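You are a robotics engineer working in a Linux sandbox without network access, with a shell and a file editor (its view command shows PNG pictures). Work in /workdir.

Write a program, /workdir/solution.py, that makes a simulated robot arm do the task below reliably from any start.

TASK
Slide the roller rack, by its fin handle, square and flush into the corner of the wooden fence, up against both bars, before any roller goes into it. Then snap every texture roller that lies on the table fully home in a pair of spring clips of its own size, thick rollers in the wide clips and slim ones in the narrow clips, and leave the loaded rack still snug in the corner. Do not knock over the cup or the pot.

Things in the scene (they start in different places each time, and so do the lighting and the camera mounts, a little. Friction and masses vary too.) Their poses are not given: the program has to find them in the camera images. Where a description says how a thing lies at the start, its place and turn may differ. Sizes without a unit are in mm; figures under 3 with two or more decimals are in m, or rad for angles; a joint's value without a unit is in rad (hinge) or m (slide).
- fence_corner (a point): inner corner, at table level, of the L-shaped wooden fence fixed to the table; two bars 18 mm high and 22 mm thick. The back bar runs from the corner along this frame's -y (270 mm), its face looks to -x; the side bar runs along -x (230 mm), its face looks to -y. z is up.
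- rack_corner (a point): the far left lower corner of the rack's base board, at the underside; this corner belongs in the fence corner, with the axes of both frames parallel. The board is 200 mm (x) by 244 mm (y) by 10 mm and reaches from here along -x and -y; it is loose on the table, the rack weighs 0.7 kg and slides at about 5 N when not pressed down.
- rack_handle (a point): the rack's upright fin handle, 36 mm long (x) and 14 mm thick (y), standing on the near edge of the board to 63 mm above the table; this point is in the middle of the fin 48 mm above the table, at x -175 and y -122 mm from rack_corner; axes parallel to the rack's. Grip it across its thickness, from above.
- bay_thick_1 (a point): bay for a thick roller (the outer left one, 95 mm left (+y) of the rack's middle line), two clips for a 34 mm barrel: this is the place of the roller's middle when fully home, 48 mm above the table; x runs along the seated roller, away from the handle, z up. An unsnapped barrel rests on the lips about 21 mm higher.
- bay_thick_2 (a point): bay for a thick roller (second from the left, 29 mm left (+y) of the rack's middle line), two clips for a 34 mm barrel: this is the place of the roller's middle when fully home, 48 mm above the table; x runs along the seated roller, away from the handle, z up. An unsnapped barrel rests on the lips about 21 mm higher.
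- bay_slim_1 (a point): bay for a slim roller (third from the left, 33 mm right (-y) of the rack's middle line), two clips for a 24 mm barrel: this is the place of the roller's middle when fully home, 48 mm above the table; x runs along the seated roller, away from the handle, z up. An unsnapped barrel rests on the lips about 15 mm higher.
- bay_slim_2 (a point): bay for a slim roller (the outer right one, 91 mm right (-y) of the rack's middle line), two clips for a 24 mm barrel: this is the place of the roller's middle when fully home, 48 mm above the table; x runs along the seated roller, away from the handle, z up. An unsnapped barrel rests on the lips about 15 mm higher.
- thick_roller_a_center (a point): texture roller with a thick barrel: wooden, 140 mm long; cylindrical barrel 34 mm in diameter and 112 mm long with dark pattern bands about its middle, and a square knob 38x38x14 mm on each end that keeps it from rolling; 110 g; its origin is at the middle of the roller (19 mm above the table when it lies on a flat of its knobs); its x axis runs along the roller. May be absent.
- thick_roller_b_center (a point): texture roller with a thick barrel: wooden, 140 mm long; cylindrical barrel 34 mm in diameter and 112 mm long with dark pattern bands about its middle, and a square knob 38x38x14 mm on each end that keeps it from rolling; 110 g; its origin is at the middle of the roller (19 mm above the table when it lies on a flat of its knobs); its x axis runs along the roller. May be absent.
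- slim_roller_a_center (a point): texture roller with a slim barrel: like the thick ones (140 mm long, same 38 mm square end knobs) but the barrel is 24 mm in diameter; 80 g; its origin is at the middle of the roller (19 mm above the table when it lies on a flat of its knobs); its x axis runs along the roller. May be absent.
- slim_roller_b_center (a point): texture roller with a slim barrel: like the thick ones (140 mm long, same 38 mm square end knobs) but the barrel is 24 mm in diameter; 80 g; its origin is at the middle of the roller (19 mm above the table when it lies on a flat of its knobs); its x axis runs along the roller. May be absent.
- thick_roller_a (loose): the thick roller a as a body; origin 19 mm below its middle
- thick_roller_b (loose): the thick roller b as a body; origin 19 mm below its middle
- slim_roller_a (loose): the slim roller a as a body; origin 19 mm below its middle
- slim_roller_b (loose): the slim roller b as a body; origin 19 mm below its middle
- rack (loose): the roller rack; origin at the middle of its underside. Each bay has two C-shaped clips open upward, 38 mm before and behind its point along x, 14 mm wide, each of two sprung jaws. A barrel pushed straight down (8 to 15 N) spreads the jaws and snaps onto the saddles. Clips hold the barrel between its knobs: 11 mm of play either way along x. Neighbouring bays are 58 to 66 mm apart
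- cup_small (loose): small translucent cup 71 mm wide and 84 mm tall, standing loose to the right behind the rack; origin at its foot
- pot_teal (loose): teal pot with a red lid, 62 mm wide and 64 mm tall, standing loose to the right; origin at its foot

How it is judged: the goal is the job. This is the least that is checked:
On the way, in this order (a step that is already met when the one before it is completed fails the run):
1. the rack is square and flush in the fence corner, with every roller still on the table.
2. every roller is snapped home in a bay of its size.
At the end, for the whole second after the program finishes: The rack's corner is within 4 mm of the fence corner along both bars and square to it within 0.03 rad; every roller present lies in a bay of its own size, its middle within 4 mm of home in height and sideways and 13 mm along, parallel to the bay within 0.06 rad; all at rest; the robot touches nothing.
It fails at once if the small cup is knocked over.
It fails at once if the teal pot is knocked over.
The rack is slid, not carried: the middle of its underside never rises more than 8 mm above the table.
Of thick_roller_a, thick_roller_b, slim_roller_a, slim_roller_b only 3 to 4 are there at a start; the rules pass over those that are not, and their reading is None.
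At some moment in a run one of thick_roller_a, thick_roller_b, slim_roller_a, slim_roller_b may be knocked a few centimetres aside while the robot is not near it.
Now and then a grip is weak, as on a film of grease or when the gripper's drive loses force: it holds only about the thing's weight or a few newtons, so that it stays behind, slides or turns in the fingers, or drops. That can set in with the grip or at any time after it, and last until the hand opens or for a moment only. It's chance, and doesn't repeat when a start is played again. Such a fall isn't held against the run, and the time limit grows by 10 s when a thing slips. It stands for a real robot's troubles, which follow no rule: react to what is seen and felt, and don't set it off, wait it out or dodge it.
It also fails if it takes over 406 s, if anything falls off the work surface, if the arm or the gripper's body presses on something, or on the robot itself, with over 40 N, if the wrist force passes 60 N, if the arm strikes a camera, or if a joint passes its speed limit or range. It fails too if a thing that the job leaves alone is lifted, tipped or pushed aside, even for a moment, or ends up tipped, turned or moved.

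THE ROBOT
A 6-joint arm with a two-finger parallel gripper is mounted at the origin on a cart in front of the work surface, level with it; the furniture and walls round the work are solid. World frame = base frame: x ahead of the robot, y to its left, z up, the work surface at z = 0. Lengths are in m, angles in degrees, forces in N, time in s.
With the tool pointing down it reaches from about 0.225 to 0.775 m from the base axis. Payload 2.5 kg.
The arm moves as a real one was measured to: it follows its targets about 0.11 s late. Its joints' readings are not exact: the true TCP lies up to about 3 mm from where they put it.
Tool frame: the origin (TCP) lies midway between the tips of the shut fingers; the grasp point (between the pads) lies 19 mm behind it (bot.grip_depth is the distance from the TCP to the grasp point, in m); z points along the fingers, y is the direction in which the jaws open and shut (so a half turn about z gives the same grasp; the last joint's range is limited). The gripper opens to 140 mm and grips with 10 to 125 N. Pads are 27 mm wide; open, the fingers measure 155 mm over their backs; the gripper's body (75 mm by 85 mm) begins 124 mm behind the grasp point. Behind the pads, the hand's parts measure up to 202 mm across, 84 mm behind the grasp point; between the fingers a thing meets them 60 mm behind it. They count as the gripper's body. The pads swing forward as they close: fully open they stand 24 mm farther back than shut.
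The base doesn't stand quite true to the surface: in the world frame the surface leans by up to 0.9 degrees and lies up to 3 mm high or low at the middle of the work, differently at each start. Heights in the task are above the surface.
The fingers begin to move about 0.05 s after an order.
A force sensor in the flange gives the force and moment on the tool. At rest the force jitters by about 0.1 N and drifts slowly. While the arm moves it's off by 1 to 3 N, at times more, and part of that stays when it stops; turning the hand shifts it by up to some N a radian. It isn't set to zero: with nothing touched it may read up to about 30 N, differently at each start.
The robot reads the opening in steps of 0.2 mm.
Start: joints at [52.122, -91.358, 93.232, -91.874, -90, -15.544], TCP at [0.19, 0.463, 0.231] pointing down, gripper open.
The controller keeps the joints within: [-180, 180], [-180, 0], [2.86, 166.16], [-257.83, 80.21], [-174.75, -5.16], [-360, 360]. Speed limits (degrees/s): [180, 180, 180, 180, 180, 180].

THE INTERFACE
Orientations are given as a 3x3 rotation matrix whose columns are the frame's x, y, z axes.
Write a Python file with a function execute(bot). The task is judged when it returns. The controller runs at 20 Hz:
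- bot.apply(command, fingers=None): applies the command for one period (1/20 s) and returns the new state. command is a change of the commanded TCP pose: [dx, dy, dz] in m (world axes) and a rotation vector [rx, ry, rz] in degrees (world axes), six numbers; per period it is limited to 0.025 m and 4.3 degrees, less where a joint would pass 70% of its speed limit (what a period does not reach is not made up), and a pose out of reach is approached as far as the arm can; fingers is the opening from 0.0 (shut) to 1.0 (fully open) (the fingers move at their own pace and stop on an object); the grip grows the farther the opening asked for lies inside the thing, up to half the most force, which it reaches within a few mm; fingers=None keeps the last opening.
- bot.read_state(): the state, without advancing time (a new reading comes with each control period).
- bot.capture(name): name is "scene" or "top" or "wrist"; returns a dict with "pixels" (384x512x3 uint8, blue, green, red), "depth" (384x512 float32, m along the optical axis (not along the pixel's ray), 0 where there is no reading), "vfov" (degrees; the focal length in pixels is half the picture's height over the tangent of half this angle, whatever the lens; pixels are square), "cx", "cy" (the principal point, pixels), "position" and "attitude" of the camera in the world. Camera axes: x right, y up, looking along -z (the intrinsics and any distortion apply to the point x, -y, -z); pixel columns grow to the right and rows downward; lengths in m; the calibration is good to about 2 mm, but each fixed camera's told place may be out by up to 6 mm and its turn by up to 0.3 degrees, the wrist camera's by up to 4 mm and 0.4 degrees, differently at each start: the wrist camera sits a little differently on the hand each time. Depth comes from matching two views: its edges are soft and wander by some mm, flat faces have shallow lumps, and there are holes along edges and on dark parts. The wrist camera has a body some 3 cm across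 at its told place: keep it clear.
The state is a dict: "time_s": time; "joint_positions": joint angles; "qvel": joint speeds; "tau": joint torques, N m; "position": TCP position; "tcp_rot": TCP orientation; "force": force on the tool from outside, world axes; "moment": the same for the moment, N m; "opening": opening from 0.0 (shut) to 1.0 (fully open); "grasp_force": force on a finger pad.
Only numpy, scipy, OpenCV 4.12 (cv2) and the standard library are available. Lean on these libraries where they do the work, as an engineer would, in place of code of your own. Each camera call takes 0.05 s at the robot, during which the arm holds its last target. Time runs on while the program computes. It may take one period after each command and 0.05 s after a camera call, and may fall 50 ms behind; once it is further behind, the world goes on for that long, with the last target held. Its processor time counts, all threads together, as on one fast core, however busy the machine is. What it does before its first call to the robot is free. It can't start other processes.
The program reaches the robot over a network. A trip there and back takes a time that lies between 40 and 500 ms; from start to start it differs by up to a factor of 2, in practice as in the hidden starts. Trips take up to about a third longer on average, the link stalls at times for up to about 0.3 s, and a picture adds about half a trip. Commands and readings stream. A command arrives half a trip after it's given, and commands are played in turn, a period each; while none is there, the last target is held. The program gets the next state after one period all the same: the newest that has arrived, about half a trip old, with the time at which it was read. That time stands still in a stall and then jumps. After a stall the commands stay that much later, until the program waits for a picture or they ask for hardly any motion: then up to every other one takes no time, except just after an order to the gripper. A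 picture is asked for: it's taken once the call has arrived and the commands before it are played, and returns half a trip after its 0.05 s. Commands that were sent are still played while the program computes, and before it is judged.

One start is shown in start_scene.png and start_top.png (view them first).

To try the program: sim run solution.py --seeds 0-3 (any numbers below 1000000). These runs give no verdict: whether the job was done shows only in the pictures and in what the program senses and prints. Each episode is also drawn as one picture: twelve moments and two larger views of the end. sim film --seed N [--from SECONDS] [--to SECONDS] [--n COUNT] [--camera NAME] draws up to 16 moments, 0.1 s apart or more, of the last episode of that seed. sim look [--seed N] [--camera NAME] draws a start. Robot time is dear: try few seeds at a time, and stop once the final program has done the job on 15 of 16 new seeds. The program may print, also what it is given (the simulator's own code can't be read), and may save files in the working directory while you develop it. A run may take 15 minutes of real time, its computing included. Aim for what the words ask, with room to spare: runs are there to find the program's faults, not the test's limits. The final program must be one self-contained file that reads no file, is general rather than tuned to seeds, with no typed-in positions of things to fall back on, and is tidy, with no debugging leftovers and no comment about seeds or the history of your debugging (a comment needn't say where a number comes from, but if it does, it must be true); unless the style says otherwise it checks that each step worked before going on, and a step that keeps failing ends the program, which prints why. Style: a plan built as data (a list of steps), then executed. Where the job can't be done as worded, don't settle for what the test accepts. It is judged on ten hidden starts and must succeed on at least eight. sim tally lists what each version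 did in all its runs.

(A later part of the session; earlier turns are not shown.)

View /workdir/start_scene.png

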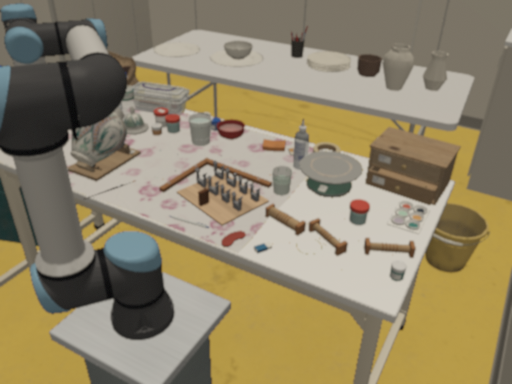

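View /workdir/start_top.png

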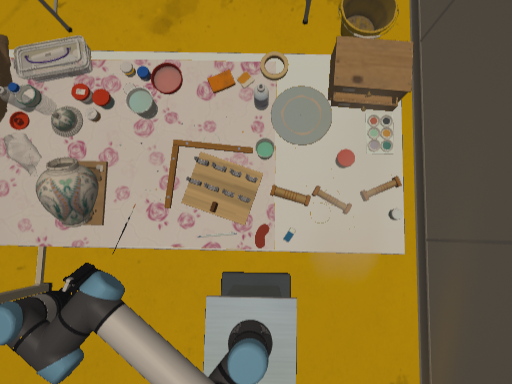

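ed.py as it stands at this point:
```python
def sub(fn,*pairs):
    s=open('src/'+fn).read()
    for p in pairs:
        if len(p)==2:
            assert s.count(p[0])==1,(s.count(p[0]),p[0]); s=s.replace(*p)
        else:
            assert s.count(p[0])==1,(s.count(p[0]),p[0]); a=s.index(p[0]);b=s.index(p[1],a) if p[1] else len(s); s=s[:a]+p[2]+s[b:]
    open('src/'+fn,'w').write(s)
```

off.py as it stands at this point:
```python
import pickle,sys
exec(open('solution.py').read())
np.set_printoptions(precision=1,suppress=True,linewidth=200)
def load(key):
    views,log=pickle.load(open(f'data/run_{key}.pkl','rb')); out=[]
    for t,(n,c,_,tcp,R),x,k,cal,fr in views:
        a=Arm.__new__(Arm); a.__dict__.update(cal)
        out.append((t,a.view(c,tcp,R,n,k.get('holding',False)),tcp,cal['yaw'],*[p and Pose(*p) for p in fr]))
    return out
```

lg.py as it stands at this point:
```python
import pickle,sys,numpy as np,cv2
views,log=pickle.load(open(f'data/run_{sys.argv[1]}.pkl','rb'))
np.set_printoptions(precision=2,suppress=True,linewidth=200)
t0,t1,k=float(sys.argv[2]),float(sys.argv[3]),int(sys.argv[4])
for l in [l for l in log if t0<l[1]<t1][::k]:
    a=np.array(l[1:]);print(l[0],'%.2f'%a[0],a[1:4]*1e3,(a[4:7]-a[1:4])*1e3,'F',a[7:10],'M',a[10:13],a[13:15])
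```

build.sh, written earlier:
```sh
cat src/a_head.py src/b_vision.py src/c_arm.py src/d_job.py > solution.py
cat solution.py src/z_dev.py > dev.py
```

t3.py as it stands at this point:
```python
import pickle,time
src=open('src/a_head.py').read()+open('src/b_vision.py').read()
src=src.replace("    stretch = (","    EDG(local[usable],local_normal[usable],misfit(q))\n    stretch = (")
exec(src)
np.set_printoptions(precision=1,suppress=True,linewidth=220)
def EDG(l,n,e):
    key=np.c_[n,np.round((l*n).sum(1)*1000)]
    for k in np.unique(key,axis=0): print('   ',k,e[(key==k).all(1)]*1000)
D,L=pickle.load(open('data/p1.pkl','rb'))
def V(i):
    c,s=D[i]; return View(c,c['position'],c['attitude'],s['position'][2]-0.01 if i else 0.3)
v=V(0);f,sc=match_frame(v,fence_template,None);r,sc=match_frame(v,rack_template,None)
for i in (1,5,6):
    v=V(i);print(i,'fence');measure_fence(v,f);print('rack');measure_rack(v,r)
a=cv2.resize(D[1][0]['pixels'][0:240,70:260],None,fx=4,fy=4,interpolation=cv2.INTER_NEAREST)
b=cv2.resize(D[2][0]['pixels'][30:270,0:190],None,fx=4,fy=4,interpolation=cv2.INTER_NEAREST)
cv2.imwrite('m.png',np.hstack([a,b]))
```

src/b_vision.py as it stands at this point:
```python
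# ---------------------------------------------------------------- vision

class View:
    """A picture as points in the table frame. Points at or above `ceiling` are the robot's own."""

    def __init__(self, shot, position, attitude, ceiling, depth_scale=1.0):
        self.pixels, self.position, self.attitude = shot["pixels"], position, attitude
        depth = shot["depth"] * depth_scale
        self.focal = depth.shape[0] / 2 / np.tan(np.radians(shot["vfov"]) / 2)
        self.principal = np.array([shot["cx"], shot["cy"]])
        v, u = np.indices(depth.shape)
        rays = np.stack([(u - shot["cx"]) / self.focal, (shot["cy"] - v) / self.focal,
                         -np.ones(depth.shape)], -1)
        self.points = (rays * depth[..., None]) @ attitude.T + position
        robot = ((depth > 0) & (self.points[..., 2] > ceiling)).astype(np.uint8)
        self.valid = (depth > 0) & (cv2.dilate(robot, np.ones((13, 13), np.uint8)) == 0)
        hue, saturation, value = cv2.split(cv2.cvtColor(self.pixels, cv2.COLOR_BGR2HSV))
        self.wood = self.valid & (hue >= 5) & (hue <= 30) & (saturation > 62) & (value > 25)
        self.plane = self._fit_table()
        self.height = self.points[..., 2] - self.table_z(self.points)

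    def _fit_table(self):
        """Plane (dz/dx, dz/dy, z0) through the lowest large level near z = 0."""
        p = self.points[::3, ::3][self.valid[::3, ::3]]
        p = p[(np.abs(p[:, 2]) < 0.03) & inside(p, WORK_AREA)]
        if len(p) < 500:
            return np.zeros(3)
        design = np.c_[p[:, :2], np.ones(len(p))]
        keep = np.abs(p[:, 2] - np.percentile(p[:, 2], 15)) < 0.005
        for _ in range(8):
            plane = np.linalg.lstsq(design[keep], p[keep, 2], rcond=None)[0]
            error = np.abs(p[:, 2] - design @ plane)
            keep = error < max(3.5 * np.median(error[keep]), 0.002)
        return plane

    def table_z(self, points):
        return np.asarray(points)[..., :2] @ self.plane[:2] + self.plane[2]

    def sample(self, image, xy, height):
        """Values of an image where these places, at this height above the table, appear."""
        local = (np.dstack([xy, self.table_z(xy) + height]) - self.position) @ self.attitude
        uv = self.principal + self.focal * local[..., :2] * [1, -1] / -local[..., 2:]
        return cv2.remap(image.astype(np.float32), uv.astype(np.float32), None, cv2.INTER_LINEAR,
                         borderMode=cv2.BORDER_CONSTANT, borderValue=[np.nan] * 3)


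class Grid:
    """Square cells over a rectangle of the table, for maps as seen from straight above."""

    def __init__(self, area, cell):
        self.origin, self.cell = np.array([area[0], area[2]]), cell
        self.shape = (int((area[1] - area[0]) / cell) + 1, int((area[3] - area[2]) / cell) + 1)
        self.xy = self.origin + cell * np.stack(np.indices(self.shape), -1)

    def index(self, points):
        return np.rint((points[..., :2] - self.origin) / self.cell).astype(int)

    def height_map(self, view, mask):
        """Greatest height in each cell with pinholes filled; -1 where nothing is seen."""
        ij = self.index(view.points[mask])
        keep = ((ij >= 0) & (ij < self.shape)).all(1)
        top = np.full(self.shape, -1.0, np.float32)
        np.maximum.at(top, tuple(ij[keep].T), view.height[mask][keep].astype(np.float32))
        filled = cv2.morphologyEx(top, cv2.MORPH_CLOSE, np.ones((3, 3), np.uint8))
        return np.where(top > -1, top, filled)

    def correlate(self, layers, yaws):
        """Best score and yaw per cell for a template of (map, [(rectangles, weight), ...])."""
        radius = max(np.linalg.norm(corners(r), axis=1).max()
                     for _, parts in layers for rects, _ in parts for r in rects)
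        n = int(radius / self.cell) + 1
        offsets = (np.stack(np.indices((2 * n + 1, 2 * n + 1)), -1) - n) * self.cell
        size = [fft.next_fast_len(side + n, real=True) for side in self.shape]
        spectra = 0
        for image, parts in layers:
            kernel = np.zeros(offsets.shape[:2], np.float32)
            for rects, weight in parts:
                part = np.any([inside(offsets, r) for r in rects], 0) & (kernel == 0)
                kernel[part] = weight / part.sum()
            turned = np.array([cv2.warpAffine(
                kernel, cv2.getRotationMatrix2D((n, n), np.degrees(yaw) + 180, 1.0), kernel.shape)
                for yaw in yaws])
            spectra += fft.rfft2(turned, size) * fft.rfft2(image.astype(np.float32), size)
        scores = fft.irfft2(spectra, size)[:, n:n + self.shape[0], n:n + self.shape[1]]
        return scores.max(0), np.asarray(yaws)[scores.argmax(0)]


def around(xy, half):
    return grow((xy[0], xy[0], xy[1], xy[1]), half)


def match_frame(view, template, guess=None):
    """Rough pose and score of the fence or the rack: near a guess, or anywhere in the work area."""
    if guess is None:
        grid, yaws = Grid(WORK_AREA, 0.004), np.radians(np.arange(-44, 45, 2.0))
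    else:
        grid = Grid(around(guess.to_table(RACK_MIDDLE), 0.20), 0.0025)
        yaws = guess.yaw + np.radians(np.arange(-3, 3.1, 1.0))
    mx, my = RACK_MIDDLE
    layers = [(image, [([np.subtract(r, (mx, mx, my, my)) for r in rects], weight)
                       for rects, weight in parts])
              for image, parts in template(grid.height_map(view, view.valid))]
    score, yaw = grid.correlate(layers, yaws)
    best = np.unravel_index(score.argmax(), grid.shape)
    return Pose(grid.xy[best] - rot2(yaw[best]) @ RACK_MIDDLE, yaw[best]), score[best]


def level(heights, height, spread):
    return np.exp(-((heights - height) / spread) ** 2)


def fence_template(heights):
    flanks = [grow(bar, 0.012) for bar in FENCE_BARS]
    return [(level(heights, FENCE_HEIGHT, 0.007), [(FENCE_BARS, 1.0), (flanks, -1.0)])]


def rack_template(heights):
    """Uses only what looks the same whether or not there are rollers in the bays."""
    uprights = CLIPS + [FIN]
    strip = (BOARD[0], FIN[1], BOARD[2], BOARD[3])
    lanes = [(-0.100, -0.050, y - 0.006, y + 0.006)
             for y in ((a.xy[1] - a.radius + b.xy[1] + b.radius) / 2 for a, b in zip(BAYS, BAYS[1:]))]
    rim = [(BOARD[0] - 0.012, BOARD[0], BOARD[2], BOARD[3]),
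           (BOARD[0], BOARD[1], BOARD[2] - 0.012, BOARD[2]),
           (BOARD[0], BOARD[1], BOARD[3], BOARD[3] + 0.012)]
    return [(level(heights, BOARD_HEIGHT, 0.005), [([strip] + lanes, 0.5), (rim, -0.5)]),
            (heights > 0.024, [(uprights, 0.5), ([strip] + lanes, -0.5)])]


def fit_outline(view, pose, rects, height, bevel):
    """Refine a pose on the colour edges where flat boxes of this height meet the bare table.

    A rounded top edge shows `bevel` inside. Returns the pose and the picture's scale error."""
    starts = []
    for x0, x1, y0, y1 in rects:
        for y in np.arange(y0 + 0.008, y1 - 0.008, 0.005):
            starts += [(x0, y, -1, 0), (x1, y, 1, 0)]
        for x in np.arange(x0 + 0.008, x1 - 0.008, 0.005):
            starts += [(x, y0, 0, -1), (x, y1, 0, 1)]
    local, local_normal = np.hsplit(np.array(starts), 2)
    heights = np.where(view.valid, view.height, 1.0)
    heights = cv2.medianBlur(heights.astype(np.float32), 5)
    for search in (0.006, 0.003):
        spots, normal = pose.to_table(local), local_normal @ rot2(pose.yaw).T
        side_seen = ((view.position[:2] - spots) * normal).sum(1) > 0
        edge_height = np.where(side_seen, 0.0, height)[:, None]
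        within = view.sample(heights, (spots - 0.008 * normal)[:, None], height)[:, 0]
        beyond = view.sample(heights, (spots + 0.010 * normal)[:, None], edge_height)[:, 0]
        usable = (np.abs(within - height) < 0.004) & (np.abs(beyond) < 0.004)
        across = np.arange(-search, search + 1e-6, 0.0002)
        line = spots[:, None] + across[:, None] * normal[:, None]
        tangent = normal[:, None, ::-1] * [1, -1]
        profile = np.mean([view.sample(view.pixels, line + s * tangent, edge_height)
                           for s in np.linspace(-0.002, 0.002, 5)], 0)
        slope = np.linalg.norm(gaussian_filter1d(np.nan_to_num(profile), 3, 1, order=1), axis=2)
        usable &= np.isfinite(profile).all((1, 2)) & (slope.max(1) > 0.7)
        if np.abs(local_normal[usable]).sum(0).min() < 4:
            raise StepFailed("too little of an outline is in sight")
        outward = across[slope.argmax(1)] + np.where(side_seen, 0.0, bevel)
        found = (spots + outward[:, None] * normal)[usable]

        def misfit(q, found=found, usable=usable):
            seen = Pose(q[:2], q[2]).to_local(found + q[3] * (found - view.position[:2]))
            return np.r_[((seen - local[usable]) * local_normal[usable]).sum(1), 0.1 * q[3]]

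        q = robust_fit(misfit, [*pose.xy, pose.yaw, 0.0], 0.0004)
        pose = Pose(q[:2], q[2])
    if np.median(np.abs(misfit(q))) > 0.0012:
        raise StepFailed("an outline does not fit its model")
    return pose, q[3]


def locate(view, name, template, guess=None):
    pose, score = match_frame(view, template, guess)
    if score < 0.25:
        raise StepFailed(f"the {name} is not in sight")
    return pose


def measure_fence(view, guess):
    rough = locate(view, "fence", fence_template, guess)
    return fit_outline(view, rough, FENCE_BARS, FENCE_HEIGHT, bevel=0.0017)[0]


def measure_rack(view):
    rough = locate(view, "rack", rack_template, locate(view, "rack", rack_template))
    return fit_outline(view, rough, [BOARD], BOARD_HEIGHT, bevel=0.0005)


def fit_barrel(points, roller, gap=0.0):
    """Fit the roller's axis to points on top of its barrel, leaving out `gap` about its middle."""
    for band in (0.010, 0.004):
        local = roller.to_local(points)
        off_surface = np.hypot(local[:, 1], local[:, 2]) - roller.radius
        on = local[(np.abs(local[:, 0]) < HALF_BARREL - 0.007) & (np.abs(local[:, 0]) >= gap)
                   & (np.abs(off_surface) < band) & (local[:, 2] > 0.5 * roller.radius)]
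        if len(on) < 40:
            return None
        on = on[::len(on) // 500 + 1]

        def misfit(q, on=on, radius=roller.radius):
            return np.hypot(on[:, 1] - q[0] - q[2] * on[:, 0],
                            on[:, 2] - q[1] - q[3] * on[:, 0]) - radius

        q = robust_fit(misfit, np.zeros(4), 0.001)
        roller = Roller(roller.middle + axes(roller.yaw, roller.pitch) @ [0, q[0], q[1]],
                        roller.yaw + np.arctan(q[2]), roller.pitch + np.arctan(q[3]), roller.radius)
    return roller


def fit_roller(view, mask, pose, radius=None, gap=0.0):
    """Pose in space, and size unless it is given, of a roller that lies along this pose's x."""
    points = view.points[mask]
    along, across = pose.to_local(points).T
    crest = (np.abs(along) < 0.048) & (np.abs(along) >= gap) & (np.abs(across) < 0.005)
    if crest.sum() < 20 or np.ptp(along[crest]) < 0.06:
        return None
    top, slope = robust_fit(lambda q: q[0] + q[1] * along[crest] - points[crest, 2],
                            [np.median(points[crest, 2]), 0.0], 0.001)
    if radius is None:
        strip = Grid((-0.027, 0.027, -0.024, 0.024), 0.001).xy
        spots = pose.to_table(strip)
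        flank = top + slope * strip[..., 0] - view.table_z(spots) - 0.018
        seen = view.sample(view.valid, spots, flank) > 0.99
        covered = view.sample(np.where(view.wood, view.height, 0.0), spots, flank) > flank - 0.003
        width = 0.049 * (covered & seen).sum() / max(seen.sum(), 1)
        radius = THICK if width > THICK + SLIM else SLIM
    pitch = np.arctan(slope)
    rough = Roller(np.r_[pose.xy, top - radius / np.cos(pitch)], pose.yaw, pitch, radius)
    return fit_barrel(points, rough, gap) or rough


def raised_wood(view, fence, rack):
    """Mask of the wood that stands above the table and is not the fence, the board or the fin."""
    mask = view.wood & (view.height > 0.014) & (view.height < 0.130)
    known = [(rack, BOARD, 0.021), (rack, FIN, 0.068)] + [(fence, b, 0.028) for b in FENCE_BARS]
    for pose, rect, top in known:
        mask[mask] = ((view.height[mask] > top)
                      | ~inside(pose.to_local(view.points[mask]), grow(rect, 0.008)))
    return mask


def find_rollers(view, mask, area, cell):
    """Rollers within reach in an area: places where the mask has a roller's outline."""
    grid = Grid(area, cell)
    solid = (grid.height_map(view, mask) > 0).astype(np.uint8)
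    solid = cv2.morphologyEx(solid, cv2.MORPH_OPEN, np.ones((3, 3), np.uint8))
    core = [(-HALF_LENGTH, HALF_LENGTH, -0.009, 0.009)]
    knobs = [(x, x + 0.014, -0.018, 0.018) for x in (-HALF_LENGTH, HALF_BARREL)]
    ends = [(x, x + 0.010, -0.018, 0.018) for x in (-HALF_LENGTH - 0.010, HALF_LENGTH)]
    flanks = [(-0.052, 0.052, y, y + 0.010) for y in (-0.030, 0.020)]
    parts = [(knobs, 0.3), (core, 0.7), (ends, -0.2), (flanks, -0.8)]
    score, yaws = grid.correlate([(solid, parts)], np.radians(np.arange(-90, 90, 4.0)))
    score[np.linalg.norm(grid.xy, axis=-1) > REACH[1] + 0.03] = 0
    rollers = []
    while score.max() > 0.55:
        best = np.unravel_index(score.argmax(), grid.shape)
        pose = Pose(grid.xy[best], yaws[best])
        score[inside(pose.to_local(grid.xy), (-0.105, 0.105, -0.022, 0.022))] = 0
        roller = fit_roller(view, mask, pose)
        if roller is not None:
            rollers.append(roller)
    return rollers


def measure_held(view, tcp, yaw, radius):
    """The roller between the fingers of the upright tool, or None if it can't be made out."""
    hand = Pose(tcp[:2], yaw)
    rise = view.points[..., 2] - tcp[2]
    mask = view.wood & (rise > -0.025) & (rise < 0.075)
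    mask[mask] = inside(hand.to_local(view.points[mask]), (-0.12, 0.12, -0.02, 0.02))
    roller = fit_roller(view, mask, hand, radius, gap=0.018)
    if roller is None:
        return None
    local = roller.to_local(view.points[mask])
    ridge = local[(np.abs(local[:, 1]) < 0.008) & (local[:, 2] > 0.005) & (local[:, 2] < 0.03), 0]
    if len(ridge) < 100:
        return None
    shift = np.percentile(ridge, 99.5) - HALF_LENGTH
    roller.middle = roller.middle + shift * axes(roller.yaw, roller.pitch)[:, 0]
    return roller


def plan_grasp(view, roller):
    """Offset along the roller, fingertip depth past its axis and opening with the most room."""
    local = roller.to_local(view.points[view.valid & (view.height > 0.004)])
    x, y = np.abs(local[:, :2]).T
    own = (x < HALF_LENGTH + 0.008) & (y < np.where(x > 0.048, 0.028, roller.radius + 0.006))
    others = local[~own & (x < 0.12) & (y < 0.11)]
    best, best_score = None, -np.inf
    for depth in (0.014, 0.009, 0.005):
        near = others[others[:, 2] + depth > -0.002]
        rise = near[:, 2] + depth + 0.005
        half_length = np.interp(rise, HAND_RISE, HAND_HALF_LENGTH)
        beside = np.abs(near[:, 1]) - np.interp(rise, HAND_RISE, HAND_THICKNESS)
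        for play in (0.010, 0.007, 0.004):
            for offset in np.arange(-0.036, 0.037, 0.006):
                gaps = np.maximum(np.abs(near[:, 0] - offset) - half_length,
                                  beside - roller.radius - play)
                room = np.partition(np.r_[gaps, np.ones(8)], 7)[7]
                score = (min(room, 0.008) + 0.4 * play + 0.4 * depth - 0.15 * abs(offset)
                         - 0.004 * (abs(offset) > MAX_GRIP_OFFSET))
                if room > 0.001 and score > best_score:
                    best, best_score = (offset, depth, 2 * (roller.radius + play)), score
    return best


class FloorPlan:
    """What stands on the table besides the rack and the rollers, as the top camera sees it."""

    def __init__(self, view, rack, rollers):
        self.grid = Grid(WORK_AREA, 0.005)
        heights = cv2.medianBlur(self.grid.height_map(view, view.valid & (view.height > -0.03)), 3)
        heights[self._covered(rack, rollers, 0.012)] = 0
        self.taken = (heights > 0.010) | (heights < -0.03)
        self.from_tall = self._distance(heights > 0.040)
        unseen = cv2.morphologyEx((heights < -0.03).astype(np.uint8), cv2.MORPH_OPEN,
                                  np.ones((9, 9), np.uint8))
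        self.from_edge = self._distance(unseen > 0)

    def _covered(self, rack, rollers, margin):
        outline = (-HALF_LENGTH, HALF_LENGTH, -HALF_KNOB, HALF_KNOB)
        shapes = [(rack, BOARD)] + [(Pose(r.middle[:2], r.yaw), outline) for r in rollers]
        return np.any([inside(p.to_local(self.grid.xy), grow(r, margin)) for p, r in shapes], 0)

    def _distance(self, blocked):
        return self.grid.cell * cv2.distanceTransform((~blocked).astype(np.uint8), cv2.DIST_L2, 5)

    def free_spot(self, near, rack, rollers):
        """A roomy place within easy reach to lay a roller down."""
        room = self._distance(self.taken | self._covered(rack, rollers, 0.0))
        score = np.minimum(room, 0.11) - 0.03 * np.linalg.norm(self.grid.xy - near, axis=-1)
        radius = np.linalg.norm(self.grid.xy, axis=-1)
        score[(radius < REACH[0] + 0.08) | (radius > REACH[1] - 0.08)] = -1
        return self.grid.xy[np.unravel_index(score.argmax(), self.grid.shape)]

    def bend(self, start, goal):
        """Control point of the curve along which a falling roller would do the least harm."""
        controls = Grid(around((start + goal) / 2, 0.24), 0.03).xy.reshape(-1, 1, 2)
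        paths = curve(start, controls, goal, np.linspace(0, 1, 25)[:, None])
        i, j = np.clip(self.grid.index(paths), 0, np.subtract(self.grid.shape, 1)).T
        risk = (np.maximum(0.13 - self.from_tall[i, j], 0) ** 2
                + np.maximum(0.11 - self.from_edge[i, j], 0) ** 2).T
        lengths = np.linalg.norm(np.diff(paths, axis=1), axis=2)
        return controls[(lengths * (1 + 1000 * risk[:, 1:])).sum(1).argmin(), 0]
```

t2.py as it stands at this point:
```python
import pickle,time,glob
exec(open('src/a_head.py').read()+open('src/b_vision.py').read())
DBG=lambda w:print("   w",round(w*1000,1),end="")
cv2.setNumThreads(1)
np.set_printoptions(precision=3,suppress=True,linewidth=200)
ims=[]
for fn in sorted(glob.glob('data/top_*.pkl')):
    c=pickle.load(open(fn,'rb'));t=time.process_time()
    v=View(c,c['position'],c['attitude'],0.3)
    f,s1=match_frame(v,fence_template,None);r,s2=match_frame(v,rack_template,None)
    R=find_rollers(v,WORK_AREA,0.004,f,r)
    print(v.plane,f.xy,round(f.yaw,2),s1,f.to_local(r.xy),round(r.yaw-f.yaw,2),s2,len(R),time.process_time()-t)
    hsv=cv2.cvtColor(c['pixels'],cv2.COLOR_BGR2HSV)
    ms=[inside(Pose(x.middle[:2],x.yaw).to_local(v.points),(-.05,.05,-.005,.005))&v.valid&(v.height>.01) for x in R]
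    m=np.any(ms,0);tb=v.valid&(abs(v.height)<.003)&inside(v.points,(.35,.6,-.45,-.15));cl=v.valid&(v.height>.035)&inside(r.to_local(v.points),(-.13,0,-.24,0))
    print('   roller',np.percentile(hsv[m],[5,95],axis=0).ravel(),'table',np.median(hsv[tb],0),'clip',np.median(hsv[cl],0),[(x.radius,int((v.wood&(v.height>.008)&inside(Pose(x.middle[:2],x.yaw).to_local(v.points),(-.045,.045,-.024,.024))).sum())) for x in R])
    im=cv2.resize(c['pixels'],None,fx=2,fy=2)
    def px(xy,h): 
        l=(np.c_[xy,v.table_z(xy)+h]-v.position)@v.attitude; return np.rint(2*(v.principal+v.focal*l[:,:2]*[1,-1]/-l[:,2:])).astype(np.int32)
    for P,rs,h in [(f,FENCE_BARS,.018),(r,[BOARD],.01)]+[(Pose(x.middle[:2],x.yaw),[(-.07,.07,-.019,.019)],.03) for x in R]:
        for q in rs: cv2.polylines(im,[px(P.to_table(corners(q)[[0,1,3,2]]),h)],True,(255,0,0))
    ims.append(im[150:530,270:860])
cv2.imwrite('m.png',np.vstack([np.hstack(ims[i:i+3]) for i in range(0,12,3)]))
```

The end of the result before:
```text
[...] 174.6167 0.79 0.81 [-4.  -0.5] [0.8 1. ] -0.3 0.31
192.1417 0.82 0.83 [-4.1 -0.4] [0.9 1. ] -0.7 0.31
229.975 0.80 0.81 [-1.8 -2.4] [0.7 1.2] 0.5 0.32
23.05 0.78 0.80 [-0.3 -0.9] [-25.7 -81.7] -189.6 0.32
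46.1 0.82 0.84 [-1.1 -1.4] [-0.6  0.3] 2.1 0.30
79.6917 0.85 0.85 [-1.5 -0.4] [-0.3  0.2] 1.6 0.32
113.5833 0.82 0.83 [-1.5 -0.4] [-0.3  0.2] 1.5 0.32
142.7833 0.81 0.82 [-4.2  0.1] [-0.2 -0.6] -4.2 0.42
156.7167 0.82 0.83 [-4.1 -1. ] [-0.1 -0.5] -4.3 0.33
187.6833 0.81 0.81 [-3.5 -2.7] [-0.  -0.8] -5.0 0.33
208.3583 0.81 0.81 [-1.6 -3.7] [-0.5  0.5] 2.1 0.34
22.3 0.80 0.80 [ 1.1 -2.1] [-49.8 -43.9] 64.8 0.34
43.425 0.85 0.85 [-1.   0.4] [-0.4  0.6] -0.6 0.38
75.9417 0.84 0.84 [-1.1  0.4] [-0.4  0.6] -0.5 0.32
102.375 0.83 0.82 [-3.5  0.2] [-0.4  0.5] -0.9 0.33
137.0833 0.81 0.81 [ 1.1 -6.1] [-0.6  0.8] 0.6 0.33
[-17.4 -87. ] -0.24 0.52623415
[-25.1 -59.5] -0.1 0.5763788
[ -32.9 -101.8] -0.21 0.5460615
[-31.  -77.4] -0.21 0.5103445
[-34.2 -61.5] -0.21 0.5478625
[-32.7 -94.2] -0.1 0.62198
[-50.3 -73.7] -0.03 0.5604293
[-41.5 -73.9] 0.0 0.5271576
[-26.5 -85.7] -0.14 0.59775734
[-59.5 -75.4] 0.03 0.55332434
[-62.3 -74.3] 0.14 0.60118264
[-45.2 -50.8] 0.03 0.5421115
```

```bash
cd /workdir; python3 - <<'E'
from ed import sub
sub('b_vision.py',("    uprights = CLIPS + [FIN]\n",""),
("[(uprights, 0.5), ([strip] + lanes, -0.5)])]","[(CLIPS, 0.35), ([FIN], 0.15), ([grow(FIN, 0.008)], -0.1),\n                               ([strip] + lanes, -0.4)])]"),
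("for search in (0.006, 0.003):","for search in (0.006, 0.005, 0.003):"))
E
sh build.sh; python3 - <<'E'
from off import *
import glob,time
for key in (4129828,3786650,3769886):
    V=load(key)
    for t,v,tcp,yaw,f,r in V[1:]:
        if abs(tcp[2]-.2)<.001:
            t0=time.time();a,s1=match_frame(v,rack_template);b,s2=match_frame(v,rack_template,a)
            rr,sc=measure_rack(v);print(t,'%.2f %.2f'%(s1,s2),rr.to_local(b.xy)*1e3,f.to_local(rr.xy)*1e3,'%.1f'%((rr.yaw-f.yaw)*1e3),'%.2f'%(time.time()-t0))
for fn in sorted(glob.glob('data/top_*.pkl')):
    c=pickle.load(open(fn,'rb'));v=View(c,c['position'],c['attitude'],0.3)
    f,s1=match_frame(v,fence_template,None);r,s2=match_frame(v,rack_template,None);print(f.to_local(r.xy)*1e3,round(r.yaw-f.yaw,2),s2)
E
# fault-injection builds: open the fingers once at chosen moments of the carry
cat > src/f_drop.py <<'E'

_st=dict(n=0,prev='',open=0,fired=set())
def FAULT(s,c,f):
    a=s.job.arm
    if s.tag=='carry' and _st['prev']!='carry': _st['n']+=1
    _st['prev']=s.tag
    n=_st['n']
    if s.tag=='carry' and n not in _st['fired']:
        y=s.job.rack.to_local(a.target)[1]
        if n in DROPS and y>DROPS[n]:
            _st['fired'].add(n);_st['open']=4;print('   INJECT drop, carry',n,s.job.rack.to_local(a.target)*1e3)
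    if _st['open']:
        _st['open']-=1; f=0.32 if _st['open'] else 0.0
    return c,f
E
(cat dev.py src/f_drop.py; echo "DROPS={1:-0.16,3:-0.42,5:-0.26}") > drop.py; time sim run drop.py --seeds 4-6
```

```text
21.9 0.72 0.73 [-0.  -1.2] [-41.3 -81.2] -48.0 0.56
52.3917 0.81 0.83 [-1.5 -0.8] [0.8 0.9] -0.1 0.34
96.55 0.82 0.84 [-1.5 -0.7] [0.8 0.9] 0.0 0.34
133.125 0.80 0.82 [-3.1 -0.4] [-0.1  1. ] 0.9 0.33
174.6167 0.76 0.80 [-4.1 -0.5] [0.9 1. ] -0.2 0.33
192.1417 0.79 0.81 [-4.  -0.5] [0.8 1.1] 0.2 0.34
229.975 0.77 0.78 [-4.3 -1.8] [0.8 1. ] -0.5 0.33
23.05 0.75 0.78 [-0.3 -0.9] [-25.7 -81.7] -189.4 0.37
46.1 0.79 0.82 [-1.3 -1.2] [-0.4  0.1] 0.6 0.41
79.6917 0.81 0.83 [-1.5 -0.4] [-0.4  0.3] 1.8 0.40
113.5833 0.79 0.82 [-1.7 -0.4] [-0.2  0.2] 1.4 0.35
142.7833 0.78 0.80 [-4.2  0.1] [-0.1 -0.6] -4.3 0.34
156.7167 0.79 0.80 [-4.1 -1. ] [-0.1 -0.5] -4.2 0.35
187.6833 0.78 0.79 [-3.5 -2.6] [-0.  -0.9] -5.1 0.39
208.3583 0.77 0.79 [-1.8 -3.4] [-0.3  0.2] 0.8 0.38
22.3 0.76 0.78 [ 1.1 -2.1] [-49.8 -44. ] 64.7 0.36
43.425 0.81 0.83 [-1.   0.4] [-0.5  0.6] 0.2 0.46
75.9417 0.81 0.82 [-1.   0.4] [-0.4  0.6] -0.1 0.60
102.375 0.80 0.81 [-3.6  0.2] [-0.3  0.5] -0.7 0.49
137.0833 0.78 0.79 [ 1.  -5.8] [-0.4  0.6] -0.5 0.32
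[-17.4 -87. ] -0.24 0.52293634
[-25.1 -59.5] -0.1 0.5607113
[ -32.9 -101.8] -0.21 0.5292343
[-31.  -77.4] -0.21 0.49703062
[-34.2 -61.5] -0.21 0.5448657
[-32.7 -94.2] -0.1 0.6119872
[-50.3 -73.7] -0.03 0.5564337
[-41.5 -73.9] 0.0 0.5150078
[-26.5 -85.7] -0.14 0.57893354
[-58.8 -79.3] 0.03 0.53872764
[-62.3 -74.3] 0.14 0.6102976
[-40.9 -54.2] 0.0 0.53324515
seed 4: ran (212.44 s, 4.35 s of it while the program computed)
  peaks (forces smoothed over 0.04 s; joint_speed as a share of its limit): {'wrist_N': 34.11, 'joint_speed': 0.55}
  printed:
       1.0 survey [(0.017, 0.47, -0.21), (0.017, 0.61, -0.25), (0.012, 0.36, -0.25), (0.012, 0.42, -0.37)]
      18.3 cal shift [ 0.4 -0.7 -4.7] turn [-2.2  2.8 -0. ] scale 1.0027 err 0.01
      20.8 rack [-30.5 -73.5] -137.9 mrad  loose 4
      31.7  bar [-3.7  2. ] F [ -2.4 -16.5   3.5] Mz -0.30
      34.8  bar [0.4 1.6] F [-20.1  -4.8  19.4] Mz -0.41
      35.7  bar [0.2 1.9] F [ -9.1 -16.8   9. ] Mz -0.29
      39.2 rack [-0.5  0. ] -0.7 mrad  loose 4
      42.2 grasp 0.017 [ 470.  -209.7   18.5] -0.71 -0.005 [-0. 14. 54.]
      48.4  held [ 1.3 -0.3 13.8] -0.001 w 30.7
       INJECT drop, carry 1 [-161.4 -157.4]
      54.4 rack [-0.5  0. ] -0.7 mrad  loose 5
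    load roller 1, try 1: the roller slipped out of the fingers
      56.9 grasp 0.017 [533.4  99.2  54.8] 0.48 0.447 [-0. 14. 42.]
    load roller 1, try 2: the roller slipped out of the fingers
      66.6 grasp 0.017 [530.5  98.2  53.1] 0.48 0.446 [-0. 14. 42.]
      74.5  held [ 3.6 -0.2 12.8] -0.002 w 30.5
      76.7  held [ 3.3 -0.5 12.7] -0.005 w 30.5
      87.2  pushed bay_thick_1 dz -0.2 lat -0.0 Fmax [ 1.9  2.2 17.3] Fmin [-5.2 -0.9 -1.7] in 9.8s
      90.6 rack [-0.6  0. ] -0.8 mrad thick_1[-0.3 -0.5 -0. ] loose 4
    load roller 2, try 1: a roller is no longer where it was seen
      96.0 search 3
     100.5 grasp 0.017 [ 612.4 -261.7   18.4] -0.22 -0.003 [-0. 14. 54.]
     107.1  held [ 1.2 -0.2 13.8] -0.003 w 30.7
       INJECT drop, carry 3 [-199.4 -419.6]
    load roller 2, try 2: the roller slipped out of the fingers
     113.5 grasp 0.017 [ 496.4 -141.    18.5] -0.11 -0.002 [-0. 14. 54.]
     120.1  held [ 1.5 -0.2 13.8] -0.003 w 30.7
     123.2  held [ 1.5 -0.5 13.7] -0.000 w 30.7
     133.7  pushed bay_thick_2 dz -0.3 lat -0.0 Fmax [ 1.7  2.3 17.8] Fmin [-5.  -0.5 -0. ] in 10.0s
     137.1 rack [-0.4 -0.1] -1.9 mrad thick_1[-0.2 -0.5  0.1] thick_2[-0.4 -0.5 -2.9] loose 2
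     140.5 grasp 0.012 [ 363.8 -252.7   18.6] -1.22 -0.001 [-0. 14. 44.]
     146.9  held [ 0.5 -0.1 14. ] -0.003 w 20.4
       INJECT drop, carry 5 [-196.  -259.3]
     151.8 rack [-0.7  0.2] -0.2 mrad thick_1[-0.2 -0.5  0.3] thick_2[-0.4 -0.7 -0.7] loose 2
    load roller 3, try 1: the roller slipped out of the fingers
     154.0 grasp 0.012 [511.4  17.2  21.2] -0.39 -0.034 [-0.  5. 44.]
    load roller 3, try 2: the roller slipped out of the fingers
     162.2 grasp 0.012 [509.4  17.3  21.3] -0.39 -0.036 [-0.  5. 44.]
     168.3  held [-0.  -0.2  4.8] -0.034 w 19.8
     170.4  held [ 0.4 -0.2  4.7] -0.033 w 19.8
     180.1  pushed bay_slim_1 dz -0.5 lat -0.0 Fmax [ 0.5  1.  19.3] Fmin [-7.7 -1.1 -1.2] in 8.5s
     183.4 rack [-0.7  0.2] -0.1 mrad thick_1[-0.4 -0.5  2. ] thick_2[-0.5 -0.6 -6. ] slim_1[-0.9 -0.6 -0.5] loose 1
     187.1 grasp 0.012 [ 431.1 -378.1   18.5] 1.55 -0.005 [-0. 14. 44.]
     193.5  held [ 0.3  0.  14. ] -0.001 w 20.4
     197.2  held [ 0.1 -0.1 13.9] -0.004 w 20.4
     206.9  pushed bay_slim_2 dz -0.5 lat 0.0 Fmax [ 0.9  0.4 21.5] Fmin [-6.6 -1.8 -0.7] in 9.3s
     210.3 rack [-0.8  0.4] 0.5 mrad thick_1[-0.6 -0.5 -3.7] thick_2[-0.6 -0.5 -5.1] slim_1[-0.8 -0.6 -4.7] slim_2[-0.9 -0.4 -7.6] loose 0
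    Done: 4 rollers are home and the rack is snug in the corner.
     210.3 log 4099283 wall: captures 79s/37 applies 473s/3558
seed 5: stopped at 64.63 s: the force at the wrist passed 60 N (64.63 s, 2.01 s of it while the program computed)
  peaks (forces smoothed over 0.04 s; joint_speed as a share of its limit): {'wrist_N': 60.12, 'joint_speed': 0.49}
  printed:
       0.9 survey [(0.017, 0.42, -0.29), (0.017, 0.57, -0.41), (0.012, 0.48, -0.21), (0.012, 0.66, -0.27)]
      17.7 cal shift [-1.4 -1.3 -3.1] turn [-0.2  0.9 -0. ] scale 1.0082 err 0.14
      20.1 rack [  -9.5 -102.1] -247.7 mrad  loose 4
      30.4  bar [-3.5  1.2] F [ -1.2 -16.    4.5] Mz 0.05
      32.7  bar [0.  0.8] F [-18.   -4.2  18. ] Mz 0.30
      33.9  bar [-0.1  1.2] F [ -8.8 -16.6  10.4] Mz 0.36
      37.2 rack [-0.6  0.2] 0.6 mrad  loose 4
      40.6 grasp 0.017 [ 423.7 -289.4   18.6] -0.98 -0.002 [-0. 14. 54.]
      46.9  held [-0.6 -0.4 13.7] 0.002 w 30.7
       INJECT drop, carry 1 [-168.5 -150.9]
      52.0 rack [-0.5  0.1] 0.4 mrad  loose 4
    load roller 1, try 1: the roller slipped out of the fingers
      54.5 grasp 0.017 [551.8 108.6  49.2] 0.03 0.485 [36. 14. 42.]
seed 6: ran (137.97 s, 2.41 s of it while the program computed)
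  peaks (forces smoothed over 0.04 s; joint_speed as a share of its limit): {'wrist_N': 34.53, 'joint_speed': 0.53}
  printed:
       0.8 survey [(0.017, 0.57, -0.3), (0.017, 0.4, -0.37), (0.012, 0.5, -0.11)]
      18.6 cal shift [ 1.5 -1.8  1.3] turn [-2.6  2.9 -0. ] scale 1.0055 err 0.05
      20.6 rack [-25.8 -66.6] -83.7 mrad  loose 3
      30.6  bar [-3.6  2.1] F [ -2.7 -16.5   7.1] Mz -0.29
      32.9  bar [0.1 1.6] F [-17.5  -4.4  17.8] Mz -0.41
      33.8  bar [-0.  2.] F [ -9.6 -16.4  12.7] Mz -0.29
      37.1 rack [-0.6  0.2] 0.3 mrad  loose 3
      40.2 grasp 0.012 [ 580.9 -290.9   18. ] -0.66 0.001 [-0. 14. 44.]
    load roller 1, try 1: the roller slipped out of the fingers
      47.9 grasp 0.012 [ 579.6 -290.6   18. ] -0.66 0.000 [-0. 14. 44.]
      53.8  held [ 0.7 -0.3 14.1] -0.002 w 20.4
       INJECT drop, carry 1 [ -76.6 -157.2]
      59.9 rack [-0.5  0.3] -0.8 mrad slim_1[-0.4 12.6 33.5] loose 2
    load roller 1, try 2: the roller slipped out of the fingers
      69.2  pushed bay_slim_1 dz -0.3 lat -0.0 Fmax [ 1.1  0.6 17.9] Fmin [-5.3 -1.3 -0.4] in 7.4s
      72.0 rack [-0.3  0.3] -1.0 mrad slim_1[-0.8 -0.5 -1.1] loose 2
      77.4 grasp 0.017 [ 413.8 -309.6   18.3] 0.04 -0.001 [-0. 14. 54.]
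      83.3  held [-0.2 -0.2 13.8] -0.003 w 30.7
      87.2  held [ 0.1 -0.6 13.7] -0.002 w 30.7
      96.2  pushed bay_thick_1 dz -0.3 lat -0.0 Fmax [ 1.3  1.6 19.6] Fmin [-4.3 -1.2 -0.9] in 8.6s
      99.4 rack [-0.5  0.2] -0.8 mrad slim_1[-0.7 -0.6  4.2] thick_1[-0.6 -0.7  3.8] loose 1
     102.2 grasp 0.012 [ 498.1 -114.1   18.4] 1.00 0.003 [-0. 14. 44.]
     108.1  held [ 1.3 -0.2 14. ] -0.002 w 20.4
       INJECT drop, carry 3 [-173.9 -405.9]
    load roller 3, try 1: the roller slipped out of the fingers
     113.3 grasp 0.012 [ 506.4 -121.7   18.2] 1.00 0.007 [-0. 14. 44.]
     119.1  held [ 1.  -0.2 14.2] -0.002 w 20.4
     121.7  held [ 1.  -0.4 14.1] -0.004 w 20.4
     129.5  pushed bay_slim_2 dz -0.5 lat -0.0 Fmax [ 1.7  0.9 19.4] Fmin [-5.5 -0.6 -2. ] in 7.3s
     132.8 rack [-0.5  0.3] -0.4 mrad slim_1[-0.9 -0.6  4.3] thick_1[-0.6 -0.5  2.2] slim_2[-0.6 -0.8  3. ] loose 0
     136.3 search 0
    Done: 3 rollers are home and the rack is snug in the corner.
     136.3 log 3940730 wall: captures 45s/25 applies 317s/2376
seed 4 drawn, picture: /workdir/pics/film_32_4.png
seed 5 drawn, picture: /workdir/pics/film_32_5.png
seed 6 drawn, picture: /workdir/pics/film_32_6.png
3 run

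real	9m40.898s
user	0m0.063s
sys	0m0.009s
```

```bash
cd /workdir; sim film --seed 5 --from 53 --to 64.6 --n 12 --camera wrist; sim film --seed 5 --from 57 --to 64.6 --n 12 --camera scene; python3 lg.py 4099283 59.5 65 5 | cut -c1-200;python3 lg.py 4099283 156.5 161 5 | cut -c1-200; python3 lg.py 3940730 43 47 5 | cut -c1-200; ls data; ls -t pics | head -2
```

```text
picture: /workdir/pics/part_0_5.png
picture: /workdir/pics/part_1_5.png
pick_up 59.55 [537.11 101.04  46.15] [-21.1  -10.97  49.83] F [-1.74 -2.92 -2.85] M [-0.29  1.17 -0.04] [42.  0.]
pick_up 59.77 [538.82 101.92  42.15] [-14.51  -7.56  34.3 ] F [-1.27 -2.7  -2.11] M [-0.3   1.15 -0.03] [42.  0.]
pick_up 60.04 [538.82 101.92  42.15] [-4.83 -2.48 11.22] F [-1.03 -2.23 -1.76] M [-0.29  1.13 -0.03] [42.  0.]
pick_up 60.29 [538.82 101.92  42.15] [-0.53 -0.22  0.94] F [-1.77 -2.24 -2.09] M [-0.29  1.17 -0.03] [42.  0.]
pick_up 60.54 [538.82 101.92  42.15] [-0.01  0.01 -0.01] F [-2.37 -2.97 -1.61] M [-0.29  1.18 -0.03] [42.  0.]
pick_up 60.70 [538.82 101.92  42.15] [ 0. -0. -0.] F [-2.23 -2.65 -1.59] M [-0.3   1.17 -0.04] [42.  0.]
pick_up 61.05 [538.82 101.92  42.15] [-0.    0.01 -0.  ] F [-2.14 -2.67 -1.81] M [-0.31  1.17 -0.05] [35.86  0.  ]
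pick_up 61.18 [538.82 101.92  42.15] [0.06 0.04 0.13] F [-3.91 -2.76  0.54] M [-0.11  1.44  0.06] [30.54 61.68]
pick_up 61.46 [538.82 101.92  47.73] [ 0.01  0.03 -5.57] F [-2.3  -2.63 -1.81] M [-0.22  1.15 -0.03] [33.7   3.76]
pick_up 61.78 [538.82 101.92  70.43] [  0.01   0.03 -28.27] F [-2.44 -2.77 -1.96] M [-0.22  1.16 -0.01] [33.7   3.62]
pick_up 62.02 [538.82 101.92  96.27] [ -0.11   0.04 -53.1 ] F [-2.43 -2.21 -2.5 ] M [-0.26  1.25 -0.01] [33.7   3.54]
pick_up 62.27 [538.82 101.92 105.  ] [ -0.11   0.02 -48.19] F [-2.47 -2.99 -2.98] M [-0.27  1.23 -0.02] [33.7   2.42]
pick_up 62.50 [538.82 101.92 105.  ] [  0.16  -0.03 -22.27] F [-1.75 -3.65 -2.21] M [-0.3   1.15 -0.04] [0. 0.]
pick_up 62.73 [538.82 101.92 105.  ] [ 0.13 -0.01 -4.15] F [-1.84 -2.74 -1.93] M [-0.28  1.13 -0.04] [0. 0.]
pick_up 62.98 [538.82 101.92 105.  ] [-0.07 -0.03 -0.13] F [-2.13 -3.84 -2.39] M [-0.33  1.2  -0.04] [0. 0.]
pick_up 63.17 [538.82 101.92 105.  ] [-0.12 -0.05 -0.15] F [-1.8  -3.16 -2.  ] M [-0.3   1.15 -0.05] [0. 0.]
look 63.50 [538.82 101.92 105.  ] [ 0.09 -0.03 -0.09] F [-1.31 -2.99 -0.63] M [-0.13  0.81 -0.08] [0. 0.]
look 63.77 [538.82 101.92 105.  ] [ 0.15  0.02 -0.04] F [-0.66 -3.11 -0.77] M [ 0.01  0.5  -0.1 ] [0. 0.]
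 64.76 [538.82 101.92 107.95] [ 0.01 -0.01 -2.95] F [-1.18 -2.96 -0.47] M [ 0.09  0.32 -0.14] [0. 0.]
pick_up 156.55 [511.39  17.17  16.16] [-0.11  0.01  1.06] F [1.85 2.27 1.93] M [ 0.18  0.24 -0.09] [43.99  0.  ]
pick_up 156.78 [511.39  17.17  16.16] [-0.03  0.01 -0.01] F [1.58 2.4  2.41] M [ 0.2   0.26 -0.09] [43.99  0.  ]
pick_up 157.03 [511.39  17.17  16.16] [-0.01  0.01 -0.01] F [1.8  2.47 2.41] M [ 0.19  0.26 -0.09] [43.99  0.  ]
pick_up 157.32 [511.39  17.17  16.16] [-0.01 -0.   -0.01] F [1.75 2.06 2.52] M [ 0.19  0.25 -0.09] [40.34  0.  ]
pick_up 157.55 [511.39  17.17  16.16] [-0.01  0.   -0.  ] F [1.65 1.   2.08] M [-0.03  0.33 -0.08] [24.24  0.1 ]
pick_up 157.81 [511.39  17.17  16.16] [ 0.26 -0.1   0.28] F [1.54 2.55 6.38] M [ 0.12  0.35 -0.07] [19.75 61.65]
pick_up 158.03 [511.39  17.17  21.42] [ 0.02 -0.01 -5.25] F [2.39 2.72 2.02] M [ 0.18  0.19 -0.1 ] [23.74  3.81]
pick_up 158.22 [511.39  17.17  42.81] [  0.02  -0.02 -26.65] F [2.53 2.83 1.84] M [ 0.18  0.2  -0.1 ] [23.74  3.79]
pick_up 158.57 [511.39  17.17  72.42] [ -0.14   0.04 -54.48] F [1.63 2.27 1.27] M [ 0.22  0.24 -0.1 ] [23.74  3.65]
pick_up 158.76 [511.39  17.17  96.77] [ -0.05   0.04 -68.71] F [2.34 2.79 3.37] M [ 0.24  0.21 -0.1 ] [19.59  2.23]
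look 159.03 [511.39  17.17 105.  ] [  0.04  -0.02 -47.98] F [1.68 2.69 0.98] M [ 0.2   0.23 -0.09] [0. 0.]
look 159.32 [511.39  17.17 105.  ] [  0.13  -0.02 -16.24] F [1.85 2.78 1.76] M [ 0.18  0.25 -0.09] [0. 0.]
 160.27 [511.39  17.17 107.95] [-0.02  0.   -2.96] F [2.4  2.62 1.31] M [ 0.2   0.23 -0.1 ] [0. 0.]
 160.62 [511.39  17.17 122.05] [ -0.01   0.   -17.06] F [2.46 2.73 1.4 ] M [ 0.19  0.23 -0.1 ] [0. 0.]
 160.87 [511.38  17.17 125.  ] [ -0.07   0.01 -18.45] F [2.61 2.67 0.79] M [ 0.19  0.23 -0.1 ] [0. 0.]
pick_up 43.05 [ 580.86 -290.91    3.95] [-0.02 -0.01 -0.01] F [-0.55 -2.08 -0.57] M [ 0.08  0.11 -0.14] [43.99  0.  ]
pick_up 43.33 [ 580.86 -290.91    3.95] [-0.02 -0.01 -0.  ] F [-0.33 -2.31 -0.64] M [ 0.08  0.11 -0.14] [43.99  0.  ]
pick_up 43.58 [ 580.86 -290.91    3.95] [-0.01  0.01 -0.01] F [-0.44 -2.33 -0.85] M [ 0.08  0.11 -0.14] [27.22  0.  ]
pick_up 43.79 [ 580.86 -290.91    3.95] [ 0.18 -0.12  0.35] F [-1.03 -1.52  3.28] M [ 0.22  0.23 -0.16] [20.42 61.92]
pick_up 44.08 [ 580.86 -290.91    5.28] [ 0.01 -0.   -1.26] F [-0.52 -2.22 -0.51] M [ 0.14  0.14 -0.15] [23.07 13.22]
pick_up 44.32 [ 580.86 -290.91   20.14] [  0.01  -0.02 -16.12] F [-0.74 -1.91 -0.44] M [ 0.14  0.15 -0.15] [23.07 13.21]
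pick_up 44.56 [ 580.86 -290.91   48.53] [ -0.14   0.12 -43.68] F [-0.45 -1.89 -1.86] M [ 0.08  0.12 -0.14] [23.07 12.98]
pick_up 44.79 [ 580.86 -290.91   78.25] [ -0.15   0.13 -61.88] F [-1.04 -2.96 -2.66] M [ 0.07  0.1  -0.13] [23.07 11.42]
pick_up 44.96 [ 580.86 -290.91   99.72] [ -0.01   0.   -66.49] F [-1.14 -2.84 -0.13] M [ 0.07  0.14 -0.14] [6.97 0.  ]
look 45.33 [ 580.86 -290.91  105.  ] [  0.06  -0.05 -27.47] F [-1.21 -2.2  -0.85] M [ 0.08  0.1  -0.15] [0. 0.]
look 46.09 [ 580.86 -290.91  105.  ] [-0.02  0.   -0.02] F [-0.8  -2.02 -1.48] M [ 0.09  0.09 -0.14] [0. 0.]
 46.39 [ 580.86 -290.91  110.25] [-0.02  0.01 -5.26] F [-0.89 -2.09 -1.35] M [ 0.09  0.09 -0.15] [0. 0.]
 46.62 [ 580.86 -290.91  123.69] [ -0.06   0.04 -18.2 ] F [-1.11 -2.18 -1.6 ] M [ 0.09  0.1  -0.15] [0. 0.]
 46.89 [ 580.85 -290.91  125.  ] [ -0.09   0.07 -11.1 ] F [-0.25 -2.47 -1.85] M [ 0.09  0.08 -0.15] [0. 0.]
p0.pkl
p1.pkl
run_3769886.pkl
run_3786650.pkl
run_3940730.pkl
run_4099283.pkl
run_4129828.pkl
top_3499068.pkl
top_3630016.pkl
top_3641103.pkl
top_3656650.pkl
top_3720755.pkl
top_3727791.pkl
top_3787879.pkl
top_3821626.pkl
top_3872417.pkl
top_3888246.pkl
top_3994938.pkl
top_4093301.pkl
part_1_5.png
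part_0_5.png
```

View /workdir/pics/part_0_5.png

View /workdir/pics/part_1_5.png

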